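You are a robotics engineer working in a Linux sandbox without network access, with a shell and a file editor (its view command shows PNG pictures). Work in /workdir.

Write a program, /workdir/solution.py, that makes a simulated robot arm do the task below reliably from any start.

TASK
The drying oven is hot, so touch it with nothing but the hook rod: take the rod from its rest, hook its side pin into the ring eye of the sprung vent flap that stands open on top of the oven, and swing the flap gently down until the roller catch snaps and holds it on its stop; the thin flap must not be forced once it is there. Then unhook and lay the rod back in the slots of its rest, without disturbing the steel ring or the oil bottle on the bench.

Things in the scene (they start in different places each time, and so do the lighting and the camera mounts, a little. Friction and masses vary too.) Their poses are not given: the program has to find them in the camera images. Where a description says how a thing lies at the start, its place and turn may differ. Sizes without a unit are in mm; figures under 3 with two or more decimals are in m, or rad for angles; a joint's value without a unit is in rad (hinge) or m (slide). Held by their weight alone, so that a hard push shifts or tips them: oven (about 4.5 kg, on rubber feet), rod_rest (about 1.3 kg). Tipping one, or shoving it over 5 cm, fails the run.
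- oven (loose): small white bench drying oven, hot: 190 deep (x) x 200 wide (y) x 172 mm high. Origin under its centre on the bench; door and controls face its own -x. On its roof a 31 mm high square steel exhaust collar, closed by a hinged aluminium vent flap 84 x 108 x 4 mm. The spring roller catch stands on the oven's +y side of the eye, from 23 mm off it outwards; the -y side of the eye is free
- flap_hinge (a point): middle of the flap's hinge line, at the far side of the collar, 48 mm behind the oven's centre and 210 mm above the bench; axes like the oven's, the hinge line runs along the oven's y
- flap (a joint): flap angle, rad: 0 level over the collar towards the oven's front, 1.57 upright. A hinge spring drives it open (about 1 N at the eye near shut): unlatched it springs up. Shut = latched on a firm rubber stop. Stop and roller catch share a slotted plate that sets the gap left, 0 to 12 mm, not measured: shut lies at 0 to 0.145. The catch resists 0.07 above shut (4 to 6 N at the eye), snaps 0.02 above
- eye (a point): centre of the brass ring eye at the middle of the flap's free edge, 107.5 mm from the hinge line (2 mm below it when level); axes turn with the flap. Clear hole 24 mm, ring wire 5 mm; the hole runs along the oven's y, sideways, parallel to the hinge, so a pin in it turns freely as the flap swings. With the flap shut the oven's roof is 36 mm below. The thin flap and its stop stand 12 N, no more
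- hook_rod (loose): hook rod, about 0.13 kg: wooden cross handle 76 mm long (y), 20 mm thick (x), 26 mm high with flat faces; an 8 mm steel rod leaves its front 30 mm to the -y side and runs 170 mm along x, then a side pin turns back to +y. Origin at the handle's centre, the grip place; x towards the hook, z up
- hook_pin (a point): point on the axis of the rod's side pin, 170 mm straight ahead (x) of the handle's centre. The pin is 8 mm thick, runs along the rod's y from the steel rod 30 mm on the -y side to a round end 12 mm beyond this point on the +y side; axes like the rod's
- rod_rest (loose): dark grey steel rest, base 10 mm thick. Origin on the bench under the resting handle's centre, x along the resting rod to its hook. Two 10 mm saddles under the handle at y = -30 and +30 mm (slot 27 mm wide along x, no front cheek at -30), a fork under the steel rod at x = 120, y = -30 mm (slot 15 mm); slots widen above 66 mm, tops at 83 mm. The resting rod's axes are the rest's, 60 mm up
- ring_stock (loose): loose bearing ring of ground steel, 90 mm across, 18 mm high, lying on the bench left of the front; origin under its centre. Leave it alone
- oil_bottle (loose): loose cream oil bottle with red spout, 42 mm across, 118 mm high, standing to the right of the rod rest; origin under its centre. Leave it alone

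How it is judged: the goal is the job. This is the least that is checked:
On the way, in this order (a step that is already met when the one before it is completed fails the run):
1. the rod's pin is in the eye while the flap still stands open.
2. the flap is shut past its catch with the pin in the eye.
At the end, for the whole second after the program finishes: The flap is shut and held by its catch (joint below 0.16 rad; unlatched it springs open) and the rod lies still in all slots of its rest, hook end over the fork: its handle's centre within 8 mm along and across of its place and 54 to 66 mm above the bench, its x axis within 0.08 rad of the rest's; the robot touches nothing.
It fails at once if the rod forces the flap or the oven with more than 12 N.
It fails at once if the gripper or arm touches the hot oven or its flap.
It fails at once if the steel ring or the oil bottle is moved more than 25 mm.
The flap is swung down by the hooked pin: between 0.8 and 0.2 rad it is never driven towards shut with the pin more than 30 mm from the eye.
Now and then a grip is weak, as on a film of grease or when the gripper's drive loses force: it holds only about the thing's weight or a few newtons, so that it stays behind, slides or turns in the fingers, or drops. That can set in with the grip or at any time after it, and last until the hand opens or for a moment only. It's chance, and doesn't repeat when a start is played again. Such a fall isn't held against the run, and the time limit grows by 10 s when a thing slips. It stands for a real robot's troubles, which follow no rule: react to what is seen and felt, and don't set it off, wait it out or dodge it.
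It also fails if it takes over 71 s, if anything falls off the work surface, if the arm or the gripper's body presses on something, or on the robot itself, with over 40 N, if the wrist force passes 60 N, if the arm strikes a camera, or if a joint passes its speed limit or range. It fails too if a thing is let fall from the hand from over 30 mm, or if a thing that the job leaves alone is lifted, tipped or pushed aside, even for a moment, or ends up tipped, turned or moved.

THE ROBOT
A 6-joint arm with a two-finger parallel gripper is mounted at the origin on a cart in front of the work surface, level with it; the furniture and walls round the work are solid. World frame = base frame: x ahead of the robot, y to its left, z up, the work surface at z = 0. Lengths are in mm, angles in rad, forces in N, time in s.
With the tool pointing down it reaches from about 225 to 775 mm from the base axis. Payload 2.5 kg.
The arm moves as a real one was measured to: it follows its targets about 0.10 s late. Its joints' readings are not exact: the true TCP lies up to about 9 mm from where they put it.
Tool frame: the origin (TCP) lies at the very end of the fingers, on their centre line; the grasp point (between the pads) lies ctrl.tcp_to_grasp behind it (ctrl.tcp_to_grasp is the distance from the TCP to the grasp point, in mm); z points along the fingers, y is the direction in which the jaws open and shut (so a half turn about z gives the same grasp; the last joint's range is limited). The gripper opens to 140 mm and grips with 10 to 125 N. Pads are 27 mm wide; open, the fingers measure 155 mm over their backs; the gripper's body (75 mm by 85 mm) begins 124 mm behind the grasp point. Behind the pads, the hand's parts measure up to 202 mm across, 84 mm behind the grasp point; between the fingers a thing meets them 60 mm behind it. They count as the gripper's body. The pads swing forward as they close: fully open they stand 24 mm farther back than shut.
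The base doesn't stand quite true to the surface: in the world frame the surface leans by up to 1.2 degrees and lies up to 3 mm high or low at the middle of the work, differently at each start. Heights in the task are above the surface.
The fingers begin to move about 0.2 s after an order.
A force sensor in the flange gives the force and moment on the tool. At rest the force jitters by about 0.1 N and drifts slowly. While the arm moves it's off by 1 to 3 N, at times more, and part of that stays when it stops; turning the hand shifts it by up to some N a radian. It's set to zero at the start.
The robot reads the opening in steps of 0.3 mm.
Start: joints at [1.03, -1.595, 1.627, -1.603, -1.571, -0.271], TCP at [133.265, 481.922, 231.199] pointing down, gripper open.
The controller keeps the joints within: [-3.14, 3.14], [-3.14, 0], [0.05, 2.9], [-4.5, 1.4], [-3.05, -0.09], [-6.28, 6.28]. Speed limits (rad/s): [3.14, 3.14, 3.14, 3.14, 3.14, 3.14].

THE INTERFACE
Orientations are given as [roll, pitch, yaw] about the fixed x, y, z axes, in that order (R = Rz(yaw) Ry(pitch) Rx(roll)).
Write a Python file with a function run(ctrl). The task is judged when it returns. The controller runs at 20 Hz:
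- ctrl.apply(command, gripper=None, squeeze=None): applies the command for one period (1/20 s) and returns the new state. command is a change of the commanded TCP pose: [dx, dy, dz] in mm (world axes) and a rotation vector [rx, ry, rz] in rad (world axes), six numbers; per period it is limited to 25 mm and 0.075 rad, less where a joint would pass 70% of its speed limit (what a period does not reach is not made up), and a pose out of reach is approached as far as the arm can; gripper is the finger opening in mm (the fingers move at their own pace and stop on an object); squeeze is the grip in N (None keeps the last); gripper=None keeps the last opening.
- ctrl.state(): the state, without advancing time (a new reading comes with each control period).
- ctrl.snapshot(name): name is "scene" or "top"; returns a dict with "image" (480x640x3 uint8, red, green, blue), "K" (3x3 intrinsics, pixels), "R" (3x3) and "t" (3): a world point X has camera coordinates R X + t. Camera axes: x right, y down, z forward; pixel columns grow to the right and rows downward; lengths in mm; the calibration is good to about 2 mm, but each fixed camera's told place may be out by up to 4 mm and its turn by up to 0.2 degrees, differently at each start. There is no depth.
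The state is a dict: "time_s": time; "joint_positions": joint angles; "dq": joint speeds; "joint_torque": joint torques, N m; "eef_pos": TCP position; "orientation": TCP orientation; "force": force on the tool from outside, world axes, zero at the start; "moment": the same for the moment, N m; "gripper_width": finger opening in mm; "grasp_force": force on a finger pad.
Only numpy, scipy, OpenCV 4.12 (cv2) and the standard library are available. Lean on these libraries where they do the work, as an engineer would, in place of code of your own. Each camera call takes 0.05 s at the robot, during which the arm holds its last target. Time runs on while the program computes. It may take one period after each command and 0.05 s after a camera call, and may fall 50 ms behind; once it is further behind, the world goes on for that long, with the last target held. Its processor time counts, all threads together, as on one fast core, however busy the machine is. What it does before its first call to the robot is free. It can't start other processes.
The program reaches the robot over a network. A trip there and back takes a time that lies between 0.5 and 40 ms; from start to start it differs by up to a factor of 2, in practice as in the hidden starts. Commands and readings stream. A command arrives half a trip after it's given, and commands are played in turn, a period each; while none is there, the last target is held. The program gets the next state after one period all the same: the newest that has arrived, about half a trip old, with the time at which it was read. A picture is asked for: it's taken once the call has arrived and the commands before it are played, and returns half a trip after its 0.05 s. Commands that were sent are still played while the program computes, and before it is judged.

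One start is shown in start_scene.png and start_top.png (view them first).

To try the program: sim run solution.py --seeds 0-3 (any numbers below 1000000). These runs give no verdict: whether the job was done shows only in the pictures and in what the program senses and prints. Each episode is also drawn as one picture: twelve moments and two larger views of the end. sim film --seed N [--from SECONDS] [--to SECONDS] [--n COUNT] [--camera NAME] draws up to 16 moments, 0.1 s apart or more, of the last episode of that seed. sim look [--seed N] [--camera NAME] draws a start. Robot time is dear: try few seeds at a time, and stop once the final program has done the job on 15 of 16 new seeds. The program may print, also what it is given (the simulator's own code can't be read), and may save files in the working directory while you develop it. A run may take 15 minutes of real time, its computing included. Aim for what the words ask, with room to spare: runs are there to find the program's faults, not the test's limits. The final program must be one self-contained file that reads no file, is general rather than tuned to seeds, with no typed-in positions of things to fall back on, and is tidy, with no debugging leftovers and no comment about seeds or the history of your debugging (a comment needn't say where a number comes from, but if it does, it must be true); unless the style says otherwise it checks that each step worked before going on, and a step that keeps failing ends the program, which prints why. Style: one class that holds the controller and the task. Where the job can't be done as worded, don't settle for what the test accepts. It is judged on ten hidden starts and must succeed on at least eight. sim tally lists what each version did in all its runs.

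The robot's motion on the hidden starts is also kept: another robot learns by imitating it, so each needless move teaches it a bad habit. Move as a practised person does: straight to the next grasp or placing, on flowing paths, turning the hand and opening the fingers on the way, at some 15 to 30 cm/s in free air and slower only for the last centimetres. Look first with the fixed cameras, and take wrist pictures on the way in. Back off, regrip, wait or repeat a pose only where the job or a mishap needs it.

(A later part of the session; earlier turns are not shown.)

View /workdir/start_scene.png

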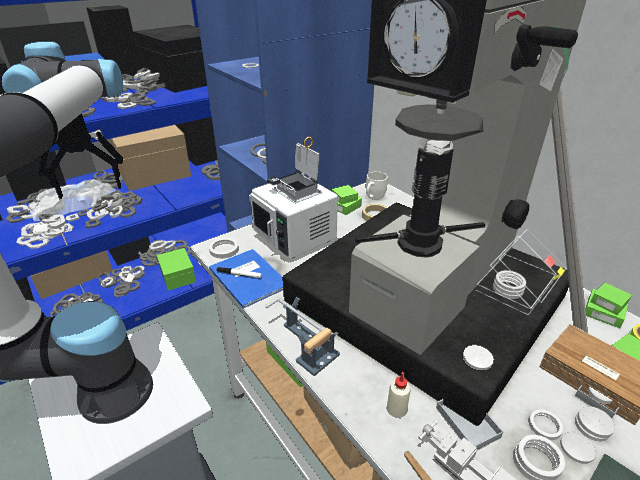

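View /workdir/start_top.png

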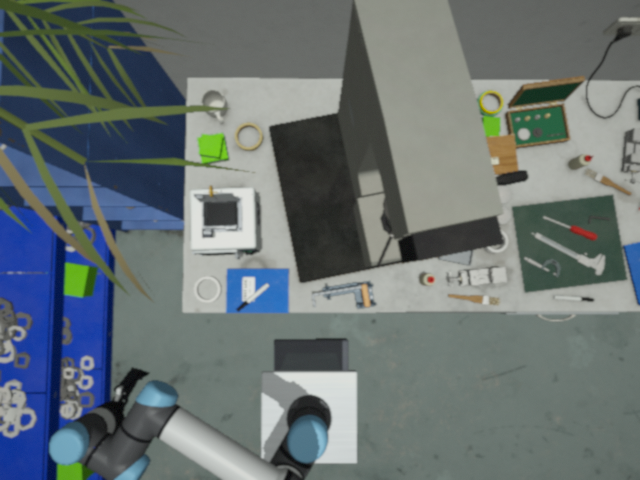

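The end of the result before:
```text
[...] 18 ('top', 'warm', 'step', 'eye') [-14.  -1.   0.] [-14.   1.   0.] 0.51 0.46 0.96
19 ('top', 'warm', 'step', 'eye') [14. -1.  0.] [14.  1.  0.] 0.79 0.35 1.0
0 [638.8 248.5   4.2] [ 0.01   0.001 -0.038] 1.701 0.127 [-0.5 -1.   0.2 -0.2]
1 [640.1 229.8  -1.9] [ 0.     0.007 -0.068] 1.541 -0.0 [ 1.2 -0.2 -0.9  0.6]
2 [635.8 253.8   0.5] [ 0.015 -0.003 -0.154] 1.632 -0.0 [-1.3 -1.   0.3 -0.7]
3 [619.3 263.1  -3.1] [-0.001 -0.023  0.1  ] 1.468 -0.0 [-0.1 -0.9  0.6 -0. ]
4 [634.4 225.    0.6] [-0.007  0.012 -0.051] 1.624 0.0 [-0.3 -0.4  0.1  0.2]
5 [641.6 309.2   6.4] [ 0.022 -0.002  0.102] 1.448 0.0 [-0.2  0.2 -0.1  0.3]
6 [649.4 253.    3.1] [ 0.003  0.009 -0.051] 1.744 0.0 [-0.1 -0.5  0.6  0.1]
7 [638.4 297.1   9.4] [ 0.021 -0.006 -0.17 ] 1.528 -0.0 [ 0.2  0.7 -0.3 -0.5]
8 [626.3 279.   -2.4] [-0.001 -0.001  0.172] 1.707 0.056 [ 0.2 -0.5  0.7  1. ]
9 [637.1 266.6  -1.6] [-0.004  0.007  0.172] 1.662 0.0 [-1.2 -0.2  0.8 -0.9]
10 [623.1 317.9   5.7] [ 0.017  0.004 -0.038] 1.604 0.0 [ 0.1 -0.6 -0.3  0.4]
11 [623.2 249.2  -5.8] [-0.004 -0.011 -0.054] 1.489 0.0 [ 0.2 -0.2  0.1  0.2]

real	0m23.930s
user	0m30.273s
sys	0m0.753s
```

```bash
cd /workdir; cat > solution.py <<'E'
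"""Shut the hot oven's vent flap with the hook rod, then lay the rod back in its rest.

The oven and the rod are found by fitting line models to both fixed cameras. The held rod is
measured in the same pictures as the thing it must meet, so that the errors of the cameras and
of the arm cancel. Contacts and the snap of the catch are felt at the wrist.

Lengths are in mm, angles in rad, forces in N, moments in N m. Poses are 4x4 transforms.
"""
import itertools
from collections import deque, namedtuple

import cv2
import numpy as np
from numpy.lib.stride_tricks import sliding_window_view
from numpy.linalg import inv, norm
from scipy.interpolate import BSpline
from scipy.ndimage import maximum_filter1d
from scipy.optimize import least_squares
from scipy.spatial.transform import Rotation
from scipy.special import ndtr

cv2.setNumThreads(1)

X, Y, Z = np.eye(3)
ORIGIN = np.zeros(3)
CAMERAS = ("scene", "top")
PERIOD = 0.05

HINGE = np.array([48.0, 0.0, 210.0])      # in the oven's frame
EYE = np.array([-107.5, 0.0, -2.0])       # in the flap's frame
PIN = np.array([170.0, 0.0, 0.0])         # in the rod's frame
SHANK = np.array([0.0, -30.0, 0.0])       # a point on the steel rod's axis, in the rod's frame
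OVEN_HALF = np.array([95.0, 100.0])
REST_HEIGHT = 60.0                        # of the resting rod's axes
PLAY = 8.0                                # of the pin in the eye, to every side

# The hand in the rod's frame: fingers down, jaws on the handle's flat faces, tips well past it.
GRIP = np.array([[0.0, -1, 0, 0], [-1, 0, 0, 0], [0, 0, -1, -26], [0, 0, 0, 1]])
OPENING = 52.0
SQUEEZE = 110.0
MAX_TILT = 0.35                           # of the hand, to level a rod that turned in the fingers
HOVER = 65.0                              # above the rod's seat
TRAVEL_SPEED = 270.0
CREEP_SPEED = 11.0
PUSH_LIMIT = 6.3                          # on the flap, beyond its spring's force
SEEN = 0.33                               # least share of a model that must match the pictures
TRIES = 5


# ---------------------------------------------------------------- geometry

def frame(position=ORIGIN, turn=ORIGIN):
    """Pose from a position and a rotation vector."""
    T = np.eye(4)
    T[:3, :3] = cv2.Rodrigues(np.array(turn, float))[0]
    T[:3, 3] = position
    return T


def place(T, points):
    return points @ T[:3, :3].T + T[:3, 3]


def moved(T, offset):
    return frame(offset) @ T


def turn_of(T):
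    return cv2.Rodrigues(T[:3, :3])[0][:, 0]


def heading(T):
    return np.arctan2(T[1, 0], T[0, 0])


def levelled(T):
    return frame(T[:3, 3], heading(T) * Z)


def apart(A, B):
    """Horizontal distance between two poses."""
    return norm(A[:2, 3] - B[:2, 3])


def flap_frame(oven, angle):
    return oven @ frame(HINGE, angle * Y)


def eye_frame(oven, angle):
    """Pose at the eye's centre, with the oven's axes."""
    return moved(oven, place(flap_frame(oven, angle), EYE) - oven[:3, 3])


def box_grid(*spans, step):
    return np.array(list(itertools.product(*(np.arange(lo, hi + 0.1, step) for lo, hi in spans))))


def plan(poses, speed, first=(np.inf, 0), last=(np.inf, 0), accel=600.0):
    """One pose per period on a smooth path from the first pose to the last, rounding the others.

    `first` and `last` are slow stretches at the ends, each given as (speed, length).
    """
    start = poses[0]
    knots = np.array([np.r_[T[:3, 3], turn_of(T @ inv(start))] for T in poses])
    degree = min(2, len(knots) - 1)
    spans = np.r_[[0] * degree, np.linspace(0, 1, len(knots) - degree + 1), [1] * degree]
    path = BSpline(spans, knots, degree)(np.linspace(0, 1, 300))
    steps = np.diff(path, axis=0)
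    # A radian counts as 280 mm, which keeps the wrist joints well under their speed limit.
    ds = np.maximum(norm(steps[:, :3], axis=1), 280 * norm(steps[:, 3:], axis=1)) + 1e-6
    done = np.r_[0, np.cumsum(ds)]
    v = np.full(len(done), float(speed))
    for s, (slow, length) in ((done, first), (done[-1] - done, last)):
        v = np.minimum(v, np.sqrt(np.minimum(2 * accel * s, slow ** 2 + 2 * accel * np.maximum(s - length, 0))))
    times = np.r_[0, np.cumsum(2 * ds / (v[1:] + v[:-1]))]
    ticks = np.arange(np.ceil(times[-1] / PERIOD) + 3) * PERIOD
    rows = np.array([np.convolve(np.interp(ticks, times, c), np.ones(3) / 3, "valid") for c in path.T]).T
    return [frame(row[:3], row[3:]) @ moved(start, -start[:3, 3]) for row in rows]


# ---------------------------------------------------------------- line models in pictures

# Points on a model's lines. Each looks across its line for a feature of one kind in one channel.
# `bright` points to the line's brighter side; `radius` is that of a rounded outline.
Probes = namedtuple("Probes", "camera channel kind part points along bright radius")
WINDOW = np.arange(-7, 8) / 2             # pixels across a line


def rise(at):
    return ndtr((WINDOW - at) / 0.45)


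def misfit_matrix(*shapes):
    """Maps a profile to what is left of it after the best mix of the shapes is taken off."""
    A = np.column_stack(shapes)
    return (np.eye(len(WINDOW)) - A @ np.linalg.pinv(A)).astype(np.float32)


BAR_MISFIT = misfit_matrix(1 - rise(-1.6), rise(1.6),
                           (rise(-1.6) - rise(1.6)) * np.interp(WINDOW, [-1.2, 0.5], [0.5, 1]))
EDGE_MISFITS = np.hstack([misfit_matrix(rise(at), 1 - rise(at)) for at in np.arange(-2, 2.1, 0.5)])


def step_response(w):
    return w[..., 8:11].mean(-1) - w[..., 4:7].mean(-1)


def ridge_response(w):
    return w[..., 6:9].mean(-1) - np.maximum(w[..., :3].mean(-1), w[..., -3:].mean(-1))


def bar_response(w):
    """How much better a round bar lit from above explains a profile than a plain edge does."""
    edge = ((w @ EDGE_MISFITS) ** 2).reshape(*w.shape[:-1], -1, len(WINDOW)).mean(-1).min(-1)
    return 3 * (np.sqrt(edge) - np.sqrt(((w @ BAR_MISFIT) ** 2).mean(-1)))


RESPONSES = {"step": step_response, "ridge": ridge_response, "bar": bar_response}


def line(camera, channel, part, start, end, bright, radius=0.0, spacing=8.0, kind="step"):
    start, end = np.array(start, float), np.array(end, float)
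    length = norm(end - start)
    points = np.linspace(start, end, max(2, round(length / spacing)))
    rows = np.ones((len(points), 1))
    return Probes(camera, channel, kind, part, points, rows * (end - start) / length, rows * bright,
                  rows[:, 0] * radius)


def merged(groups):
    bins = {}
    for g in groups:
        bins.setdefault(g[:4], []).append(g[4:])
    return [Probes(*key, *map(np.concatenate, zip(*rows))) for key, rows in bins.items()]


def make_view(shot):
    rgb = shot["image"].astype(np.float32)
    red, _, blue = cv2.split(rgb)
    K, R, t = (np.asarray(shot[key], float) for key in "KRt")
    return {"image": shot["image"], "P": K @ np.c_[R, t], "focal": K[0, 0], "origin": -R.T @ t,
            "grey": cv2.cvtColor(rgb, cv2.COLOR_RGB2GRAY), "red": red,
            "warm": 400 * np.maximum(red - blue, 0) / (red + blue + 60)}


def project(view, points):
    q = points @ view["P"][:, :3].T + view["P"][:, 3]
    return q[..., :2] / q[..., 2:]


def shifted(views, shifts):
    """The views with each camera's calibration corrected by a shift in pixels."""
    return {name: {**view, "P": view["P"] + np.outer(np.r_[shifts[name], 0], view["P"][2])}
            for name, view in views.items()}


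def sight(view, g, T):
    """Where probes should appear, their normals in the picture, and their radii in pixels."""
    points = place(T, g.points)
    uv = project(view, points)
    along = project(view, place(T, g.points + g.along)) - uv
    normal = along[:, ::-1] * [1, -1] / norm(along, axis=1, keepdims=True)
    bright = project(view, place(T, g.points + g.bright)) - uv
    normal[np.sum(normal * bright, 1) < 0] *= -1
    rim = g.radius * view["focal"] / norm(points - view["origin"], axis=1)
    return uv - rim[:, None] * normal, normal, rim


def responses(view, g, uv, normal, reach):
    """Each probe's response at every half pixel within `reach` across its line."""
    steps = np.arange(-2 * reach - 7, 2 * reach + 8) / 2
    at = (uv[:, None] + steps[:, None] * normal[:, None]).astype(np.float32)
    profile = cv2.remap(view[g.channel], at, None, cv2.INTER_LINEAR)
    return RESPONSES[g.kind](np.ascontiguousarray(sliding_window_view(profile, len(WINDOW), axis=1)))


def match(view, g, T, reach):
    """The picture line that each probe finds, as normal and distance, and the trust in it."""
    uv, normal, rim = sight(view, g, T)
    r = responses(view, g, uv, normal, reach + 0.5)
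    steps = np.arange(-2 * reach, 2 * reach + 1) / 2
    peaks = np.where((r[:, 1:-1] >= r[:, :-2]) & (r[:, 1:-1] > r[:, 2:]), r[:, 1:-1], 0)
    k = np.argmax(peaks * np.exp(-0.5 * (steps / reach) ** 2), axis=1)
    rows = np.arange(len(k))
    a, b, c = (r[rows, k + i] for i in range(3))
    offset = steps[k] + np.clip(0.25 * (c - a) / np.maximum(2 * b - a - c, 1e-3), -0.25, 0.25)
    return normal, np.sum(uv * normal, 1) + rim + offset, np.clip((peaks[rows, k] - 6) / 24, 0, 1)


def support(views, groups, parts, moves):
    """For each move of a posed model, the share of its probes that find their feature."""
    found = []
    for g in groups:
        view = views[g.camera]
        uv, normal, _ = sight(view, g, parts[g.part])
        middle = place(parts[g.part], g.points.mean(0))
        across = np.rint(2 * (project(view, middle + moves) - project(view, middle)) @ normal.T).astype(int)
        reach = np.abs(across).max() + 2
        r = maximum_filter1d(np.clip(responses(view, g, uv, normal, reach / 2) / 40, 0, 1), 3, axis=1)
        found.append(r[np.arange(len(r)), across + reach])
    return np.hstack(found).mean(1)


def best_guess(views, guesses, moves):
    """Index of the best of some (groups, parts) guesses, and its best move."""
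    scores = np.array([support(views, *guess, moves) for guess in guesses])
    i, j = np.unravel_index(scores.argmax(), scores.shape)
    return i, moves[j]


def fit(views, groups, parts_of, spread, shift_spread, reaches):
    """Robust fit of a model's parameters, and of a shift per camera, each held near zero by its spread.

    Returns the posed parts, the shifts and the share of the probes that agree.
    """
    scale = np.r_[spread, [shift_spread] * 4]

    def unpack(x):
        v = x * scale
        return parts_of(v[:-4]), dict(zip(CAMERAS, v[-4:].reshape(2, 2)))

    def errors(x, found):
        parts, shifts = unpack(x)
        pixels = [project(views[g.camera], place(parts[g.part], g.points)) + shifts[g.camera] for g in groups]
        return np.concatenate([np.sum(uv * normal, 1) - at for uv, (normal, at, _) in zip(pixels, found)])

    def cost(x, found, trust, soft):
        e = errors(x, found)
        return np.r_[1.25 * np.sqrt(trust) * e / (1 + (e / soft) ** 2) ** 0.3, x]

    x = np.zeros(len(scale))
    for reach in reaches:
        parts, shifts = unpack(x)
        corrected = shifted(views, shifts)
        found = [match(corrected[g.camera], g, parts[g.part], reach) for g in groups]
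        trust = np.concatenate([f[2] for f in found])
        x = least_squares(cost, x, method="lm", ftol=1e-2, max_nfev=50, args=(found, trust, reach / 3)).x
    return *unpack(x), np.mean(trust * (np.abs(errors(x, found)) < 1))


def warm_spots(views):
    """Position and area of the wood or brass coloured blobs that both cameras see."""
    scene, top = (views[name] for name in CAMERAS)
    blobs = []
    for view in (scene, top):
        hsv = cv2.cvtColor(cv2.GaussianBlur(view["image"], (0, 0), 0.6), cv2.COLOR_RGB2HSV)
        mask = cv2.inRange(hsv, (9, 55, 80), (29, 255, 255))
        mask = cv2.morphologyEx(mask, cv2.MORPH_CLOSE, np.ones((5, 5), np.uint8))
        _, _, stats, centres = cv2.connectedComponentsWithStats(mask)
        blobs.append([(c, area) for c, area in zip(centres, stats[:, cv2.CC_STAT_AREA]) if 10 < area < 900])
    spots = []
    for (a, _), (b, area) in itertools.product(*blobs):
        h = cv2.triangulatePoints(scene["P"], top["P"], a, b)[:, 0]
        p = h[:3] / h[3]
        if norm(project(scene, p) - a) + norm(project(top, p) - b) < 8 and norm(p[:2]) < 950:
            spots.append((p, area * (norm(p - top["origin"]) / top["focal"]) ** 2))
    return spots


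# ---------------------------------------------------------------- the oven and the rod

def eye_lines():
    """The brass ring: a circle to the scene camera, edge-on to the top camera."""
    a = np.radians(np.linspace(-140, 140, 20))[:, None]
    out = -np.cos(a) * X + np.sin(a) * Z
    return [Probes("scene", "warm", "ridge", "flap", EYE + 14.5 * out, np.cross(out, Y), out, np.zeros(len(a))),
            line("top", "warm", "eye", -10 * X, 10 * X, Y, spacing=3, kind="ridge"),
            line("top", "warm", "eye", -15 * X - Y, -15 * X + Y, X),
            line("top", "warm", "eye", 15 * X - Y, 15 * X + Y, -X)]


EYE_LINES = merged(eye_lines())
OVEN_LINES = merged(EYE_LINES + [
    # roof
    line("top", "grey", "body", (-70, 90, 168), (70, 90, 168), -Y, 8, 12),
    line("top", "grey", "body", (-70, -100.5, 168), (70, -100.5, 168), Y, 0, 12),
    line("top", "grey", "body", (85.5, -80, 163.5), (85.5, -20, 163.5), -X, 8, 12),
    line("top", "grey", "body", (-91.5, -80, 167.5), (-91.5, 80, 167.5), X, 0, 12),
    line("scene", "red", "body", (-80, 93, 163.5), (-40, 93, 163.5), -Z, 8),
    line("scene", "grey", "body", (-75, -101, 168), (75, -101, 168), Z, 0, 12),
    # mouth of the collar
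    line("top", "grey", "body", (-25.5, -40, 202.5), (-25.5, 40, 202.5), -X),
    line("top", "grey", "body", (-14, 49, 201), (35, 49, 201), Y),
    # control panel and door window
    line("scene", "grey", "body", (-93.5, -92, 35), (-93.5, -92, 150), -Y, 0, 12),
    line("scene", "grey", "body", (-97.5, -41, 100), (-97.5, -41, 150), Y, 0, 12),
    line("scene", "grey", "body", (-93.5, -80, 163.5), (-93.5, -42, 163.5), Z),
    line("scene", "grey", "body", (-104, 0, 140), (-104, 70, 140), Z),
    line("scene", "grey", "body", (-106, 25, 52.5), (-106, 75, 52.5), -Z),
    # outline of the open flap
    line("scene", "red", "flap", (-20, 54.5, -6.5), (-80, 54.5, -6.5), -Y, 0, 6),
    line("scene", "red", "flap", (-20, -53, -0.5), (-80, -53, -0.5), Y, 0, 6),
    line("scene", "red", "flap", (-90, -48, 1), (-90, -15, 1), X),
])


def oven_parts(oven, angle):
    return {"body": oven, "flap": flap_frame(oven, angle), "eye": eye_frame(oven, angle), "angle": angle}


def find_oven(views, spots):
    """Parts, camera shifts and agreement of the oven with its flap open; None if no eye is seen."""
    def guess(eye, yaw, angle):
        return oven_parts(frame(eye - eye_frame(frame(turn=yaw * Z), angle)[:3, 3], yaw * Z), angle)

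    eyes = [p for p, area in spots if 270 < p[2] < 350 and area < 900]
    grid = list(itertools.product(eyes, np.arange(-0.48, 0.49, 0.08), np.arange(1.3, 1.91, 0.12)))
    if not grid:
        return None
    i, move = best_guess(views, [(OVEN_LINES, guess(*g)) for g in grid], box_grid(*[(-6, 6)] * 3, step=3))
    start = guess(grid[i][0] + move, *grid[i][1:])
    return fit(views, OVEN_LINES, lambda v: oven_parts(start["body"] @ frame(v[:3], v[3:6]), start["angle"] + v[6]),
               [20, 20, 10, 0.012, 0.012, 0.2, 0.2], 1.0, (3, 2, 1.5))


def flap_angle(views, oven, angles):
    """The one of the angles at which the eye is seen best."""
    guesses = [(EYE_LINES, oven_parts(oven, angle)) for angle in angles]
    return angles[best_guess(views, guesses, box_grid((-2, 2), (-2, 2), (0, 0), step=2) @ oven[:3, :3].T)[0]]


def rod_lines(views, rod):
    """The steel rod, its pin, and the outline that the handle shows to each camera."""
    half, bevel = np.array([10.0, 38.0, 13.0]), 4.0
    groups = []
    for name in CAMERAS:
        up, kind = (rod[2, :3], "bar") if name == "scene" else (X + Y, "ridge")
        groups += [line(name, "red", "rod", SHANK + 30 * X, SHANK + 162 * X, up, 0, 6, kind),
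                   line(name, "red", "rod", PIN - 23 * Y, PIN + 8 * Y, up, 0, 3, kind)]
        near = np.copysign(half - bevel, place(inv(rod), views[name]["origin"]))
        for i, j, k in itertools.permutations(range(3)):
            middle = np.zeros(3)
            middle[j], middle[k] = near[j], -near[k]
            run = np.eye(3)[i] * (half[i] - bevel - 2)
            groups.append(line(name, "warm", "rod", middle - run, middle + run, -middle / norm(middle), bevel, 6))
    return merged(groups)


def fit_rod(views, guesses, moves, spread, shift_spread):
    """Pose, camera shifts and agreement of the rod, refined from the best guess and move."""
    i, move = best_guess(views, [(rod_lines(views, T), {"rod": T}) for T in guesses], moves)
    start = moved(guesses[i], move)
    parts, shifts, agreement = fit(views, rod_lines(views, start), lambda v: {"rod": start @ frame(v[:3], v[3:])},
                                   spread, shift_spread, (3, 2, 1.5))
    return parts["rod"], shifts, agreement


def find_rod(views, handles, leans, lean_spread):
    """The rod with its handle at one of some places, at any heading and near one of some (roll, pitch)."""
    guesses = [frame(p, yaw * Z) @ frame(turn=pitch * Y) @ frame(turn=roll * X)
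               for p in handles for yaw in np.arange(0, 2 * np.pi, 0.1) for roll, pitch in leans]
    if not guesses:
        return None
    return fit_rod(views, guesses, box_grid(*[(-6, 6)] * 3, step=3), [10, 10, 10, lean_spread, lean_spread, 0.1], 1.0)


def track_rod(views, expected):
    """The rod near an expected pose, from which it may have slid or turned between flat jaws; or None."""
    guesses = [expected @ frame(turn=roll * X) for roll in (0, 0.25, -0.25, 0.5, -0.5, 0.75, 1.0, 1.25, 1.5)]
    moves = box_grid((-15, 15), (-15, 15), (-33, 21), step=3)
    rod, _, agreement = fit_rod(views, guesses, moves, [8, 8, 8, 0.06, 0.015, 0.015], 0.3)
    return rod if agreement > SEEN else None


def roll_of(held):
    """How far the rod has turned about its length in the fingers."""
    return turn_of(GRIP @ held)[0]


def hand_for(rod, held, pivot):
    """Hand pose that brings the held rod to a pose, but for a roll about `pivot` that is slight or too large."""
    roll = roll_of(held)
    kept = roll if abs(roll) < 0.1 else roll - np.clip(roll, -MAX_TILT, MAX_TILT)
    return rod @ frame(pivot, kept * X) @ frame(-pivot) @ inv(held)


# ---------------------------------------------------------------- the task

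class Failed(Exception):
    """The job can't go on."""


class Dropped(Exception):
    """The rod has left the fingers."""


class FlapTask:
    """Holds the controller and does the job, checking each step before the next."""

    def __init__(self, ctrl):
        self.ctrl = ctrl
        self.state = ctrl.state()
        self.target = self.hand()             # commanded hand pose
        self.wrenches = deque(maxlen=3)       # the latest forces and moments
        self.zero = np.zeros(6)
        self.held = None                      # the rod's pose in the hand, while it is held
        self.rod = self.rest = None           # poses of the lying rod and of its seat
        self.oven = self.open_angle = None
        self.rest_shifts = self.oven_shifts = None
        self.shut = False

    def run(self):
        try:
            self.survey()
            for _ in range(TRIES):
                try:
                    if self.attempt():
                        return self.say("the flap is shut and the rod lies in its rest")
                except Dropped:
                    self.say("the rod slipped out of the fingers")
                    self.held = None
                    self.relocate_rod()
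            raise Failed(f"the job is not done after {TRIES} tries")
        except Failed as reason:
            self.say(f"stopping: {reason}")

    def attempt(self):
        """Take the rod, shut the flap if it is open, lay the rod in its rest. True if all is done."""
        from_rest = self.seated(self.rod)
        self.pick_up()
        if from_rest and not self.shut and self.carry_to_oven():
            self.shut = self.work_flap()
        self.lay_down()
        if self.shut:
            self.follow([moved(self.target, 80 * Z)], 200, first=(90, 15))
        views = self.look()
        self.relocate_rod(views)
        if self.shut:
            angles = np.r_[np.arange(0, 0.2, 0.04), self.open_angle]
            self.shut = flap_angle(shifted(views, self.oven_shifts), self.oven, angles) < 0.2
        return self.shut and self.seated(self.rod)

    def say(self, text):
        print(f"{self.state['time_s']:5.1f} s  {text}")

    # ------------------------------------------------------------ moving and feeling

    def hand(self):
        return frame(self.state["eef_pos"], Rotation.from_euler("xyz", self.state["orientation"]).as_rotvec())

    def step(self, pose, **fingers):
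        command = np.r_[pose[:3, 3] - self.target[:3, 3], turn_of(pose @ inv(self.target))]
        self.state = self.ctrl.apply(command, **fingers)
        self.target = pose
        self.wrenches.append(np.r_[self.state["force"], self.state["moment"]])

    def hold(self, periods):
        for _ in range(periods):
            self.step(self.target)

    def follow(self, poses, speed, until=None, brake=False, **slow):
        """Move past the poses to the last one. True if `until` cut the move short.

        A move that is cut short brakes along its path if `brake` is set; else it stops dead.
        """
        for pose in plan([self.target, *poses], speed, **slow):
            stride = pose[:3, 3] - self.target[:3, 3]
            self.step(pose)
            dropped = self.held is not None and self.state["gripper_width"] < 4
            if dropped or (until and until()):
                if brake or dropped:
                    for share in (0.8, 0.6, 0.4, 0.2):
                        self.step(moved(self.target, share * stride))
                else:
                    self.step(self.hand())
                if dropped:
                    raise Dropped
                return True
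        return False

    def tare(self):
        """Zero the wrist's reading, which shifts as the hand turns."""
        self.zero = np.mean(self.wrenches, axis=0)

    def force(self):
        return np.mean(list(self.wrenches)[-2:], axis=0)[:3] - self.zero[:3]

    def moment(self):
        return self.wrenches[-1][3:] - self.zero[3:]

    def grip_weak(self):
        return self.state["grasp_force"] < 0.75 * SQUEEZE or not 14 < self.state["gripper_width"] < 22

    def open_fingers(self):
        self.step(self.target, gripper=OPENING)
        for _ in range(20):
            if self.state["gripper_width"] > OPENING - 15:
                return
            self.hold(1)
        raise Failed("the fingers don't open")

    # ------------------------------------------------------------ seeing

    def look(self):
        views = {name: make_view(self.ctrl.snapshot(name)) for name in CAMERAS}
        self.state = self.ctrl.state()
        return views

    def survey(self):
        for _ in range(3):
            views = self.look()
            spots = warm_spots(views)
            handles = [p for p, area in spots if abs(p[2] - REST_HEIGHT) < 25 and 900 < area < 2800]
            oven, rod = find_oven(views, spots), find_rod(views, handles, [(0, 0)], 0.012)
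            if oven and rod and min(oven[2], rod[2]) > 0.5:
                self.oven, self.open_angle, self.oven_shifts = oven[0]["body"], oven[0]["angle"], oven[1]
                self.rod = self.rest = rod[0]
                self.rest_shifts = rod[1]
                return
        raise Failed("the oven or the rod is not found in the pictures")

    def see_held(self, views, expected):
        """The rod's pose in the hand as the views show it, or None."""
        if self.state["gripper_width"] < 4:
            raise Dropped
        rod = track_rod(views, self.hand() @ expected)
        return None if rod is None else inv(self.hand()) @ rod

    def seated(self, rod):
        off = inv(self.rest) @ rod
        return norm(off[:2, 3]) < 10 and abs(off[2, 3]) < 5 and norm(turn_of(off)[1:]) < 0.06 \
            and abs(turn_of(off)[0]) < 0.15

    def relocate_rod(self, views=None):
        """Find the rod that the hand no longer holds: in its rest, or else wherever it fell."""
        if views is None:
            self.hold(10)
            views = self.look()
        rod = track_rod(shifted(views, self.rest_shifts), self.rest)
        if rod is not None and self.seated(rod):
            self.rod = rod
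            return
        raise Failed("the rod is not in its rest")

    # ------------------------------------------------------------ taking the rod

    def pick_up(self):
        grasp = levelled(self.rod) @ GRIP
        if apart(self.target, grasp) > 25:
            self.step(self.target, gripper=OPENING)
            self.follow([moved(grasp, 150 * Z), moved(grasp, 70 * Z), moved(grasp, 25 * Z), grasp], TRAVEL_SPEED,
                        last=(80, 30), until=self.landing(grasp, 70))
        else:
            self.open_fingers()
            self.follow([grasp], 80, until=self.landing(grasp, np.inf))
        if self.target[2, 3] > grasp[2, 3] + 8:
            self.follow([moved(self.target, 30 * Z)], 80)
            raise Failed("the fingers hit something beside the handle")
        for _ in range(3):
            if self.close_fingers():
                self.held = inv(self.target) @ self.rod
                return
            self.say("the grip is weak: gripping again")
            self.open_fingers()
        raise Failed("no firm grip on the handle")

    def landing(self, goal, height):
        """Test for a touch from below, armed once the hand is within a height above its goal."""
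        def touched():
            if self.target[2, 3] > goal[2, 3] + height:
                self.tare()
            return self.force()[2] > 6
        self.tare()
        return touched

    def close_fingers(self):
        """Close on the handle, giving way to the pad that touches first. True if the grip is firm."""
        self.tare()
        jaws, across = self.target[:3, 1], self.target[:3, 0]
        for i in range(28):
            push = self.moment() @ -across if self.state["gripper_width"] > 23 else 0.0
            give = np.sign(push) * np.clip(2.5 * (abs(push) - 0.06), 0, 1)
            self.step(moved(self.target, give * jaws), gripper=38 - 2 * i if i < 10 else 0, squeeze=SQUEEZE)
            if not self.grip_weak():
                return True
        return False

    # ------------------------------------------------------------ between rest and oven

    def midway(self, goal):
        """Way point between rest and oven, if the hand has yet to pass it on its way to a goal.

        It is no farther ahead than the rest, and high, with the hook still turned from the furniture.
        """
        eye = eye_frame(self.oven, self.open_angle)[:3, 3]
        position = [self.rest[0, 3], 0.55 * eye[1] + 0.45 * self.rest[1, 3], eye[2] - (50 if self.shut else 0)]
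        middle = frame(position, (0.65 * heading(self.rest) + 0.35 * heading(self.oven)) * Z) @ GRIP
        ahead = (middle[1, 3] - self.target[1, 3]) * np.sign(goal[1, 3] - self.target[1, 3])
        return [middle] if 80 < ahead < abs(goal[1, 3] - self.target[1, 3]) else []

    def standoff(self):
        """The rod's pose for measuring: clear of the flap, with its pin in plain view."""
        return levelled(eye_frame(self.oven, self.open_angle)) @ frame([-45, -40, 45] - PIN)

    def carry_to_oven(self):
        """True if the rod arrives in a firm grip."""
        goal, start = self.standoff() @ GRIP, self.target
        while True:
            lift = [moved(start, h * Z) for h in (35, 95) if self.target[2, 3] < start[2, 3] + h - 10]
            slow = (90, 20) if len(lift) == 2 else (np.inf, 0)
            if not self.follow([*lift, *self.midway(goal), goal], TRAVEL_SPEED, self.grip_weak, True, first=slow):
                return True
            if self.grip_weak():
                self.say("the grip has gone weak: back to the rest to grip again")
                return False

    # ------------------------------------------------------------ the flap

    def pin_at(self, held, angle, side=0.0):
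        """Hand pose with the pin where the eye is at a flap angle, and `side` farther along the hinge."""
        return hand_for(eye_frame(self.oven, angle) @ frame(side * Y - PIN), held, PIN)

    def pin_angle(self, held):
        """The flap angle at which the eye would be centred on the pin."""
        x, _, z = place(inv(self.oven) @ self.target @ held, PIN) - HINGE
        return np.arctan2(z, -x) - np.arctan2(EYE[2], -EYE[0])

    def arc(self, held, end):
        start = self.pin_angle(held)
        return [self.pin_at(held, a, 2) for a in np.linspace(start, end, 3 + int(abs(end - start) / 0.1))[1:]]

    def work_flap(self):
        """Hook the flap, shut it and unhook. True if it is latched."""
        held = self.hook()
        if held is None:
            return False
        latched = False
        for _ in range(2):
            self.swing(held)
            self.follow([moved(self.target, (PLAY - 1) * self.oven[:3, 2])], 40)
            self.hold(2)
            unloaded = norm(self.moment()) < 0.13
            views = shifted(self.look(), self.oven_shifts)
            angle = flap_angle(views, self.oven, np.arange(-0.04, 1.9, 0.04))
            latched = unloaded and angle < 0.22
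            if latched:
                break
            seen = self.see_held(views, held)
            held = held if seen is None else seen
            if self.grip_weak():
                break
        if not latched:
            self.say("the flap has not latched: letting it up again")
            self.follow(self.arc(held, self.open_angle), 120, last=(60, 10))
        return latched

    def hook(self):
        """Put the pin into the open flap's eye. Returns the rod's pose in the hand, or None if it isn't in."""
        held = inv(GRIP)
        for _ in range(3):
            self.hold(2)
            held = self.see_held(shifted(self.look(), self.oven_shifts), held)
            if held is None or abs(roll_of(held)) > MAX_TILT or (GRIP @ held)[2, 3] < -20:
                self.say("the rod has slipped in the fingers: back to the rest to grip again")
                return None
            self.tare()
            entry = [self.pin_at(held, self.open_angle, side) for side in (-44, -24, 2)]
            stopped = self.follow(entry, 130, lambda: norm(self.moment()) > 0.45, last=(35, 22))
            if not stopped:
                self.hold(2)
                views = shifted(self.look(), self.oven_shifts)
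                seen = self.see_held(views, held)
                if seen is not None and not self.grip_weak():
                    off = place(inv(eye_frame(self.oven, self.open_angle)) @ self.hand() @ seen, PIN)
                    if norm(off[[0, 2]]) < PLAY and abs(off[1]) < 10:
                        self.tare()
                        return moved(held, (place(seen, PIN) - place(held, PIN)) / 2)
            self.say("the pin is not in the eye: backing out")
            self.follow([*self.way_out(held), hand_for(self.standoff(), held, PIN)], 130, first=(50, 15))
            if self.grip_weak():
                return None
        raise Failed("the pin doesn't go into the eye")

    def way_out(self, held):
        """Way points that draw the pin out of the eye sideways; none if it is out."""
        depth = place(inv(self.oven) @ self.target @ held, PIN)[1]
        return [moved(self.target, (side - depth) * self.oven[:3, 1]) for side in (-24, -45) if depth > -22]

    def swing(self, held):
        """Pull the flap down, creeping the last part, until the catch snaps or the load is at its limit."""
        creep_from, end = 0.19, -0.15         # the pin leads the eye by its play
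        spring, peak = [], 0.0

        def stop():
            nonlocal peak
            load = -self.moment() @ self.oven[:3, 1]
            if self.grip_weak() and self.pin_angle(held) > creep_from:
                return True
            if self.pin_angle(held) > creep_from - 0.015 or not spring:
                spring[:] = [self.force(), load]
                return norm(self.moment()) > 1.3
            peak = max(peak, load)
            snapped = peak > spring[1] + 0.3 and load < 0.5 * peak
            return snapped or norm(self.force() - spring[0]) > PUSH_LIMIT or load > 2.0

        self.follow(self.arc(held, end), 120, stop, last=(CREEP_SPEED, (creep_from - end) * norm(EYE)))

    # ------------------------------------------------------------ laying the rod back

    def lay_down(self):
        hover = moved(self.rest @ inv(self.held), HOVER * Z)
        if apart(self.target, hover) > 10:
            route = self.way_out(self.held) if self.hooked() else []
            if route:
                route.append(moved(route[-1], [0, -15, 45]))
            self.follow([*route, *self.midway(hover), moved(hover, 25 * Z), hover], TRAVEL_SPEED, brake=True,
                        first=(60, 18) if route else (np.inf, 0))
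        for _ in range(3):
            self.hold(2)
            seen = self.see_held(shifted(self.look(), self.rest_shifts), self.held)
            seat = hand_for(self.rest, self.held if seen is None else seen, SHANK)
            height = self.target[2, 3] - seat[2, 3]
            self.tare()
            self.follow([moved(seat, 0.6 * height * Z), moved(seat, -5 * Z)], 90, lambda: self.force()[2] > 2.5,
                        last=(CREEP_SPEED + 3, 10))
            if self.target[2, 3] < seat[2, 3] + 7:
                self.held = None
                return self.open_fingers()
            self.say("the rod sits on top of a slot: lifting it again")
            self.follow([moved(seat, 40 * Z)], 90)
        raise Failed("the rod doesn't go into its slots")

    def hooked(self):
        pin = place(inv(self.oven) @ self.target @ self.held, PIN)
        return norm(pin - HINGE) < norm(EYE) + 25 and abs(pin[1]) < 25


def run(ctrl):
    FlapTask(ctrl).run()
E
cat > devtail.py <<'E'

import pickle as _p, os as _os, sys as _sys
_LOG=[];_PICS=[];_INFO={}
class Dev(FlapTask):
    def tag(s):
        f=_sys._getframe(2)
        while f.f_code.co_name in ('step','hold','follow','look'): f=f.f_back
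        return f.f_code.co_name
    def step(s,pose,**k):
        if 'FAULT' in globals(): k=FAULT(s,k)
        super().step(pose,**k);_LOG.append((s.tag(),pose,s.state))
        if len(_LOG)%100==0: s.dump(False)
    def look(s):
        v=super().look();_PICS.append((s.tag(),s.state['time_s'],{c:{k:v[c][k] for k in('image','P','focal','origin')} for c in v},s.hand()));return v
    def see_held(s,views,exp):
        h=super().see_held(views,exp)
        if h is not None: D=GRIP@h;s.say('held pin %s roll %.2f ag %.2f'%((place(D,PIN)-PIN).round(1),roll_of(h),_AG[0]))
        else: s.say('not seen %.2f'%_AG[0])
        return h
    def seated(s,rod):
        o=inv(s.rest)@rod
        if rod is not s.rest: s.say('seat off %s %s ag %.2f'%(o[:3,3].round(1),turn_of(o).round(3),_AG[0]))
        return super().seated(rod)
    def dump(s,pics=True):
        _p.dump((_LOG,_PICS if pics else [],{k:getattr(s,k) for k in('rest','oven','open_angle','rest_shifts','oven_shifts')}),open('out.pkl','wb'))
_AG=[0];_fr=fit_rod
def fit_rod(*a):
    r=_fr(*a);_AG[0]=r[2];return r
def run(ctrl):
    np.set_printoptions(suppress=True)
    t=Dev(ctrl)
    try: t.run()
    finally:
        ev=[];w=False
        for tag,T,s in _LOG:
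            x=tag not in('close_fingers','pick_up','open_fingers','attempt','relocate_rod') and s['grasp_force']<.9*SQUEEZE
            if x!=w: ev.append('%s %.2f %s F%.0f w%.1f'%('WEAK' if x else 'ok',s['time_s'],tag,s['grasp_force'],s['gripper_width']));w=x
        print(ev);t.dump()
E
cat > dev.sh <<'E'
#!/bin/bash
cat solution.py ${FAULT:-/dev/null} devtail.py > dev.py; mkdir -p logs
for i in "$@"; do rm -f out.pkl; sim run dev.py --seeds $i-$i | grep -v '^1 run'; cp out.pkl logs/$i.pkl; done
E
chmod +x dev.sh
cat > t4.py <<'E'
from solution import *
import pickle,time
np.set_printoptions(suppress=True,linewidth=200)
for i in range(12):
    D=pickle.load(open(f'data/d{i}.pkl','rb'));t=time.process_time()
    V={n:make_view(D[n]) for n in D};sp=warm_spots(V);P,sh,ag=find_oven(V,sp)
    rod,sh2,ag2=find_rod(V,[p for p,a in sp if abs(p[2]-60)<25 and 900<a<2800],[(0,0)],.012)
    print(i,P['body'][:3,3].round(1),turn_of(P['body']).round(3),round(P['angle'],3),round(ag,2),rod[:3,3].round(1),round(heading(rod),3),round(ag2,2),round(time.process_time()-t,2))
E
python3 t4.py; ./dev.sh 1 3
```

```text
0 [638.4 247.3   7.1] [ 0.008  0.    -0.04 ] 1.695 0.97 [ 414.4 -190.    61.5] 1.839 0.75 0.22
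1 [641.4 230.6  -2.3] [ 0.001  0.004 -0.067] 1.545 0.94 [ 429.4 -261.6   59.5] 1.677 0.76 0.39
2 [635.  253.1   2.7] [ 0.012 -0.002 -0.155] 1.624 0.96 [ 424.3 -288.2   54.7] 1.787 0.83 0.21
3 [617.7 261.5  -1. ] [-0.001 -0.016  0.102] 1.455 0.95 [ 408.4 -332.6   54.6] 1.693 0.78 0.21
4 [635.  225.8   1.1] [-0.005  0.008 -0.05 ] 1.63 0.9 [ 408.8 -304.6   63.4] 1.771 0.8 0.29
5 [641.  308.    6.7] [0.018 0.    0.101] 1.445 0.95 [ 423.8 -317.3   54.4] 1.851 0.82 0.3
6 [649.7 252.1   4.7] [ 0.003  0.006 -0.052] 1.744 0.89 [ 424.  -303.6   65.9] 1.693 0.75 0.21
7 [638.5 296.2   8.9] [ 0.017 -0.005 -0.17 ] 1.526 0.96 [ 403.6 -161.1   55.3] 1.756 0.76 0.21
8 [624.9 277.3  -0.4] [-0.    -0.001  0.173] 1.699 0.89 [ 412.  -215.7   63.6] 1.762 0.75 0.38
9 [637.4 266.9  -1.2] [-0.003  0.005  0.173] 1.661 0.93 [ 424.9 -260.9   59.5] 1.748 0.84 0.21
10 [623.  317.4   7.1] [ 0.015  0.003 -0.038] 1.605 0.97 [ 420.6 -209.5   64.9] 1.846 0.63 0.21
11 [622.6 249.2  -5.6] [-0.004 -0.008 -0.051] 1.483 0.9 [ 411.3 -275.8   57.3] 1.779 0.83 0.3
seed 1: ran (21.83 s, 0.65 s of it while the program computed)
  peaks (forces smoothed over 0.04 s; joint_speed as a share of its limit): {'wrist_N': 19.88, 'joint_speed': 0.48}
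  printed:
      8.8 s  held pin [-1.3  5.5 -1.7] roll 0.00 ag 0.69
     10.6 s  held pin [-1.9  6.  -2.7] roll 0.00 ag 0.59
     17.9 s  held pin [5.6 2.  1.3] roll 0.03 ag 0.54
     20.5 s  seat off [ 1.3 -0.2 -0.1] [ 0.002 -0.001  0.005] ag 0.65
     20.5 s  seat off [ 1.3 -0.2 -0.1] [ 0.002 -0.001  0.005] ag 0.65
     20.5 s  the flap is shut and the rod lies in its rest
    []
seed 1 drawn, picture: /workdir/pics/film_21_1.png
seed 3: ran (22.77 s, 0.47 s of it while the program computed)
  peaks (forces smoothed over 0.04 s; joint_speed as a share of its limit): {'wrist_N': 10.82, 'joint_speed': 0.5}
  printed:
      8.9 s  held pin [-1.4  0.5 -6.8] roll -0.02 ag 0.59
     10.7 s  held pin [-2.4 -0.  -8.9] roll -0.05 ag 0.59
     11.4 s  held pin [ -1.9   0.5 -10.7] roll -0.02 ag 0.55
     18.9 s  held pin [ 2.3  2.  -2.3] roll 0.01 ag 0.54
     21.4 s  seat off [ 0.2 -0.2  1.4] [-0.003  0.003  0.008] ag 0.66
     21.4 s  seat off [ 0.2 -0.2  1.4] [-0.003  0.003  0.008] ag 0.66
     21.4 s  the flap is shut and the rod lies in its rest
    ['WEAK 10.81 swing F25 w19.4', 'ok 10.91 work_flap F109 w17.1']
seed 3 drawn, picture: /workdir/pics/film_22_3.png
```

View /workdir/pics/film_21_1.png

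```bash
cd /workdir; cat > plot.py <<'E'
import pickle,sys,cv2,numpy as np
def one(f):
    L=pickle.load(open(f,'rb'))[0];t=np.array([l[2]['time_s'] for l in L]);W,H=1800,440
    im=np.full((H,W,3),255,'u1');x=(t/max(t[-1],24)*(W-20)).astype(int)
    def pl(y,y0,k,c): cv2.polylines(im,[np.c_[x,(y0-k*y)].astype(np.int32)],0,c,1,cv2.LINE_AA)
    p=np.array([l[2]['eef_pos'] for l in L]);v=np.r_[0,np.linalg.norm(np.diff(p,axis=0),axis=1)/np.maximum(np.diff(t),.02)]
    F=np.array([l[2]['force'] for l in L]);M=np.array([l[2]['moment'] for l in L])
    pl(v,130,.35,(0,0,0));pl(np.array([l[2]['grasp_force'] for l in L]),130,.5,(0,150,255));pl(F[:,2],250,6,(255,0,0));pl(M[:,0],360,35,(0,0,255));pl(M[:,1],360,35,(0,150,0))
    for y in(130,250,360): cv2.line(im,(0,y),(W,y),(200,200,200))
    for s in range(0,int(t[-1])+1): cv2.putText(im,str(s),(int(s/max(t[-1],24)*(W-20)),145),0,.35,(0,0,0))
    last=None;k=0
    for l,xx in zip(L,x):
        if l[0]!=last: last=l[0];k+=1;cv2.line(im,(xx,0),(xx,H),(220,220,220));cv2.putText(im,last,(xx,10+k%3*10),0,.35,(100,0,100))
    cv2.putText(im,f,(0,H-5),0,.5,(0,0,0));return im
cv2.imwrite('z.png',np.vstack([one(f'logs/{a}.pkl') for a in sys.argv[1:]]))
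E
python3 plot.py 1 3
```

View /workdir/z.png

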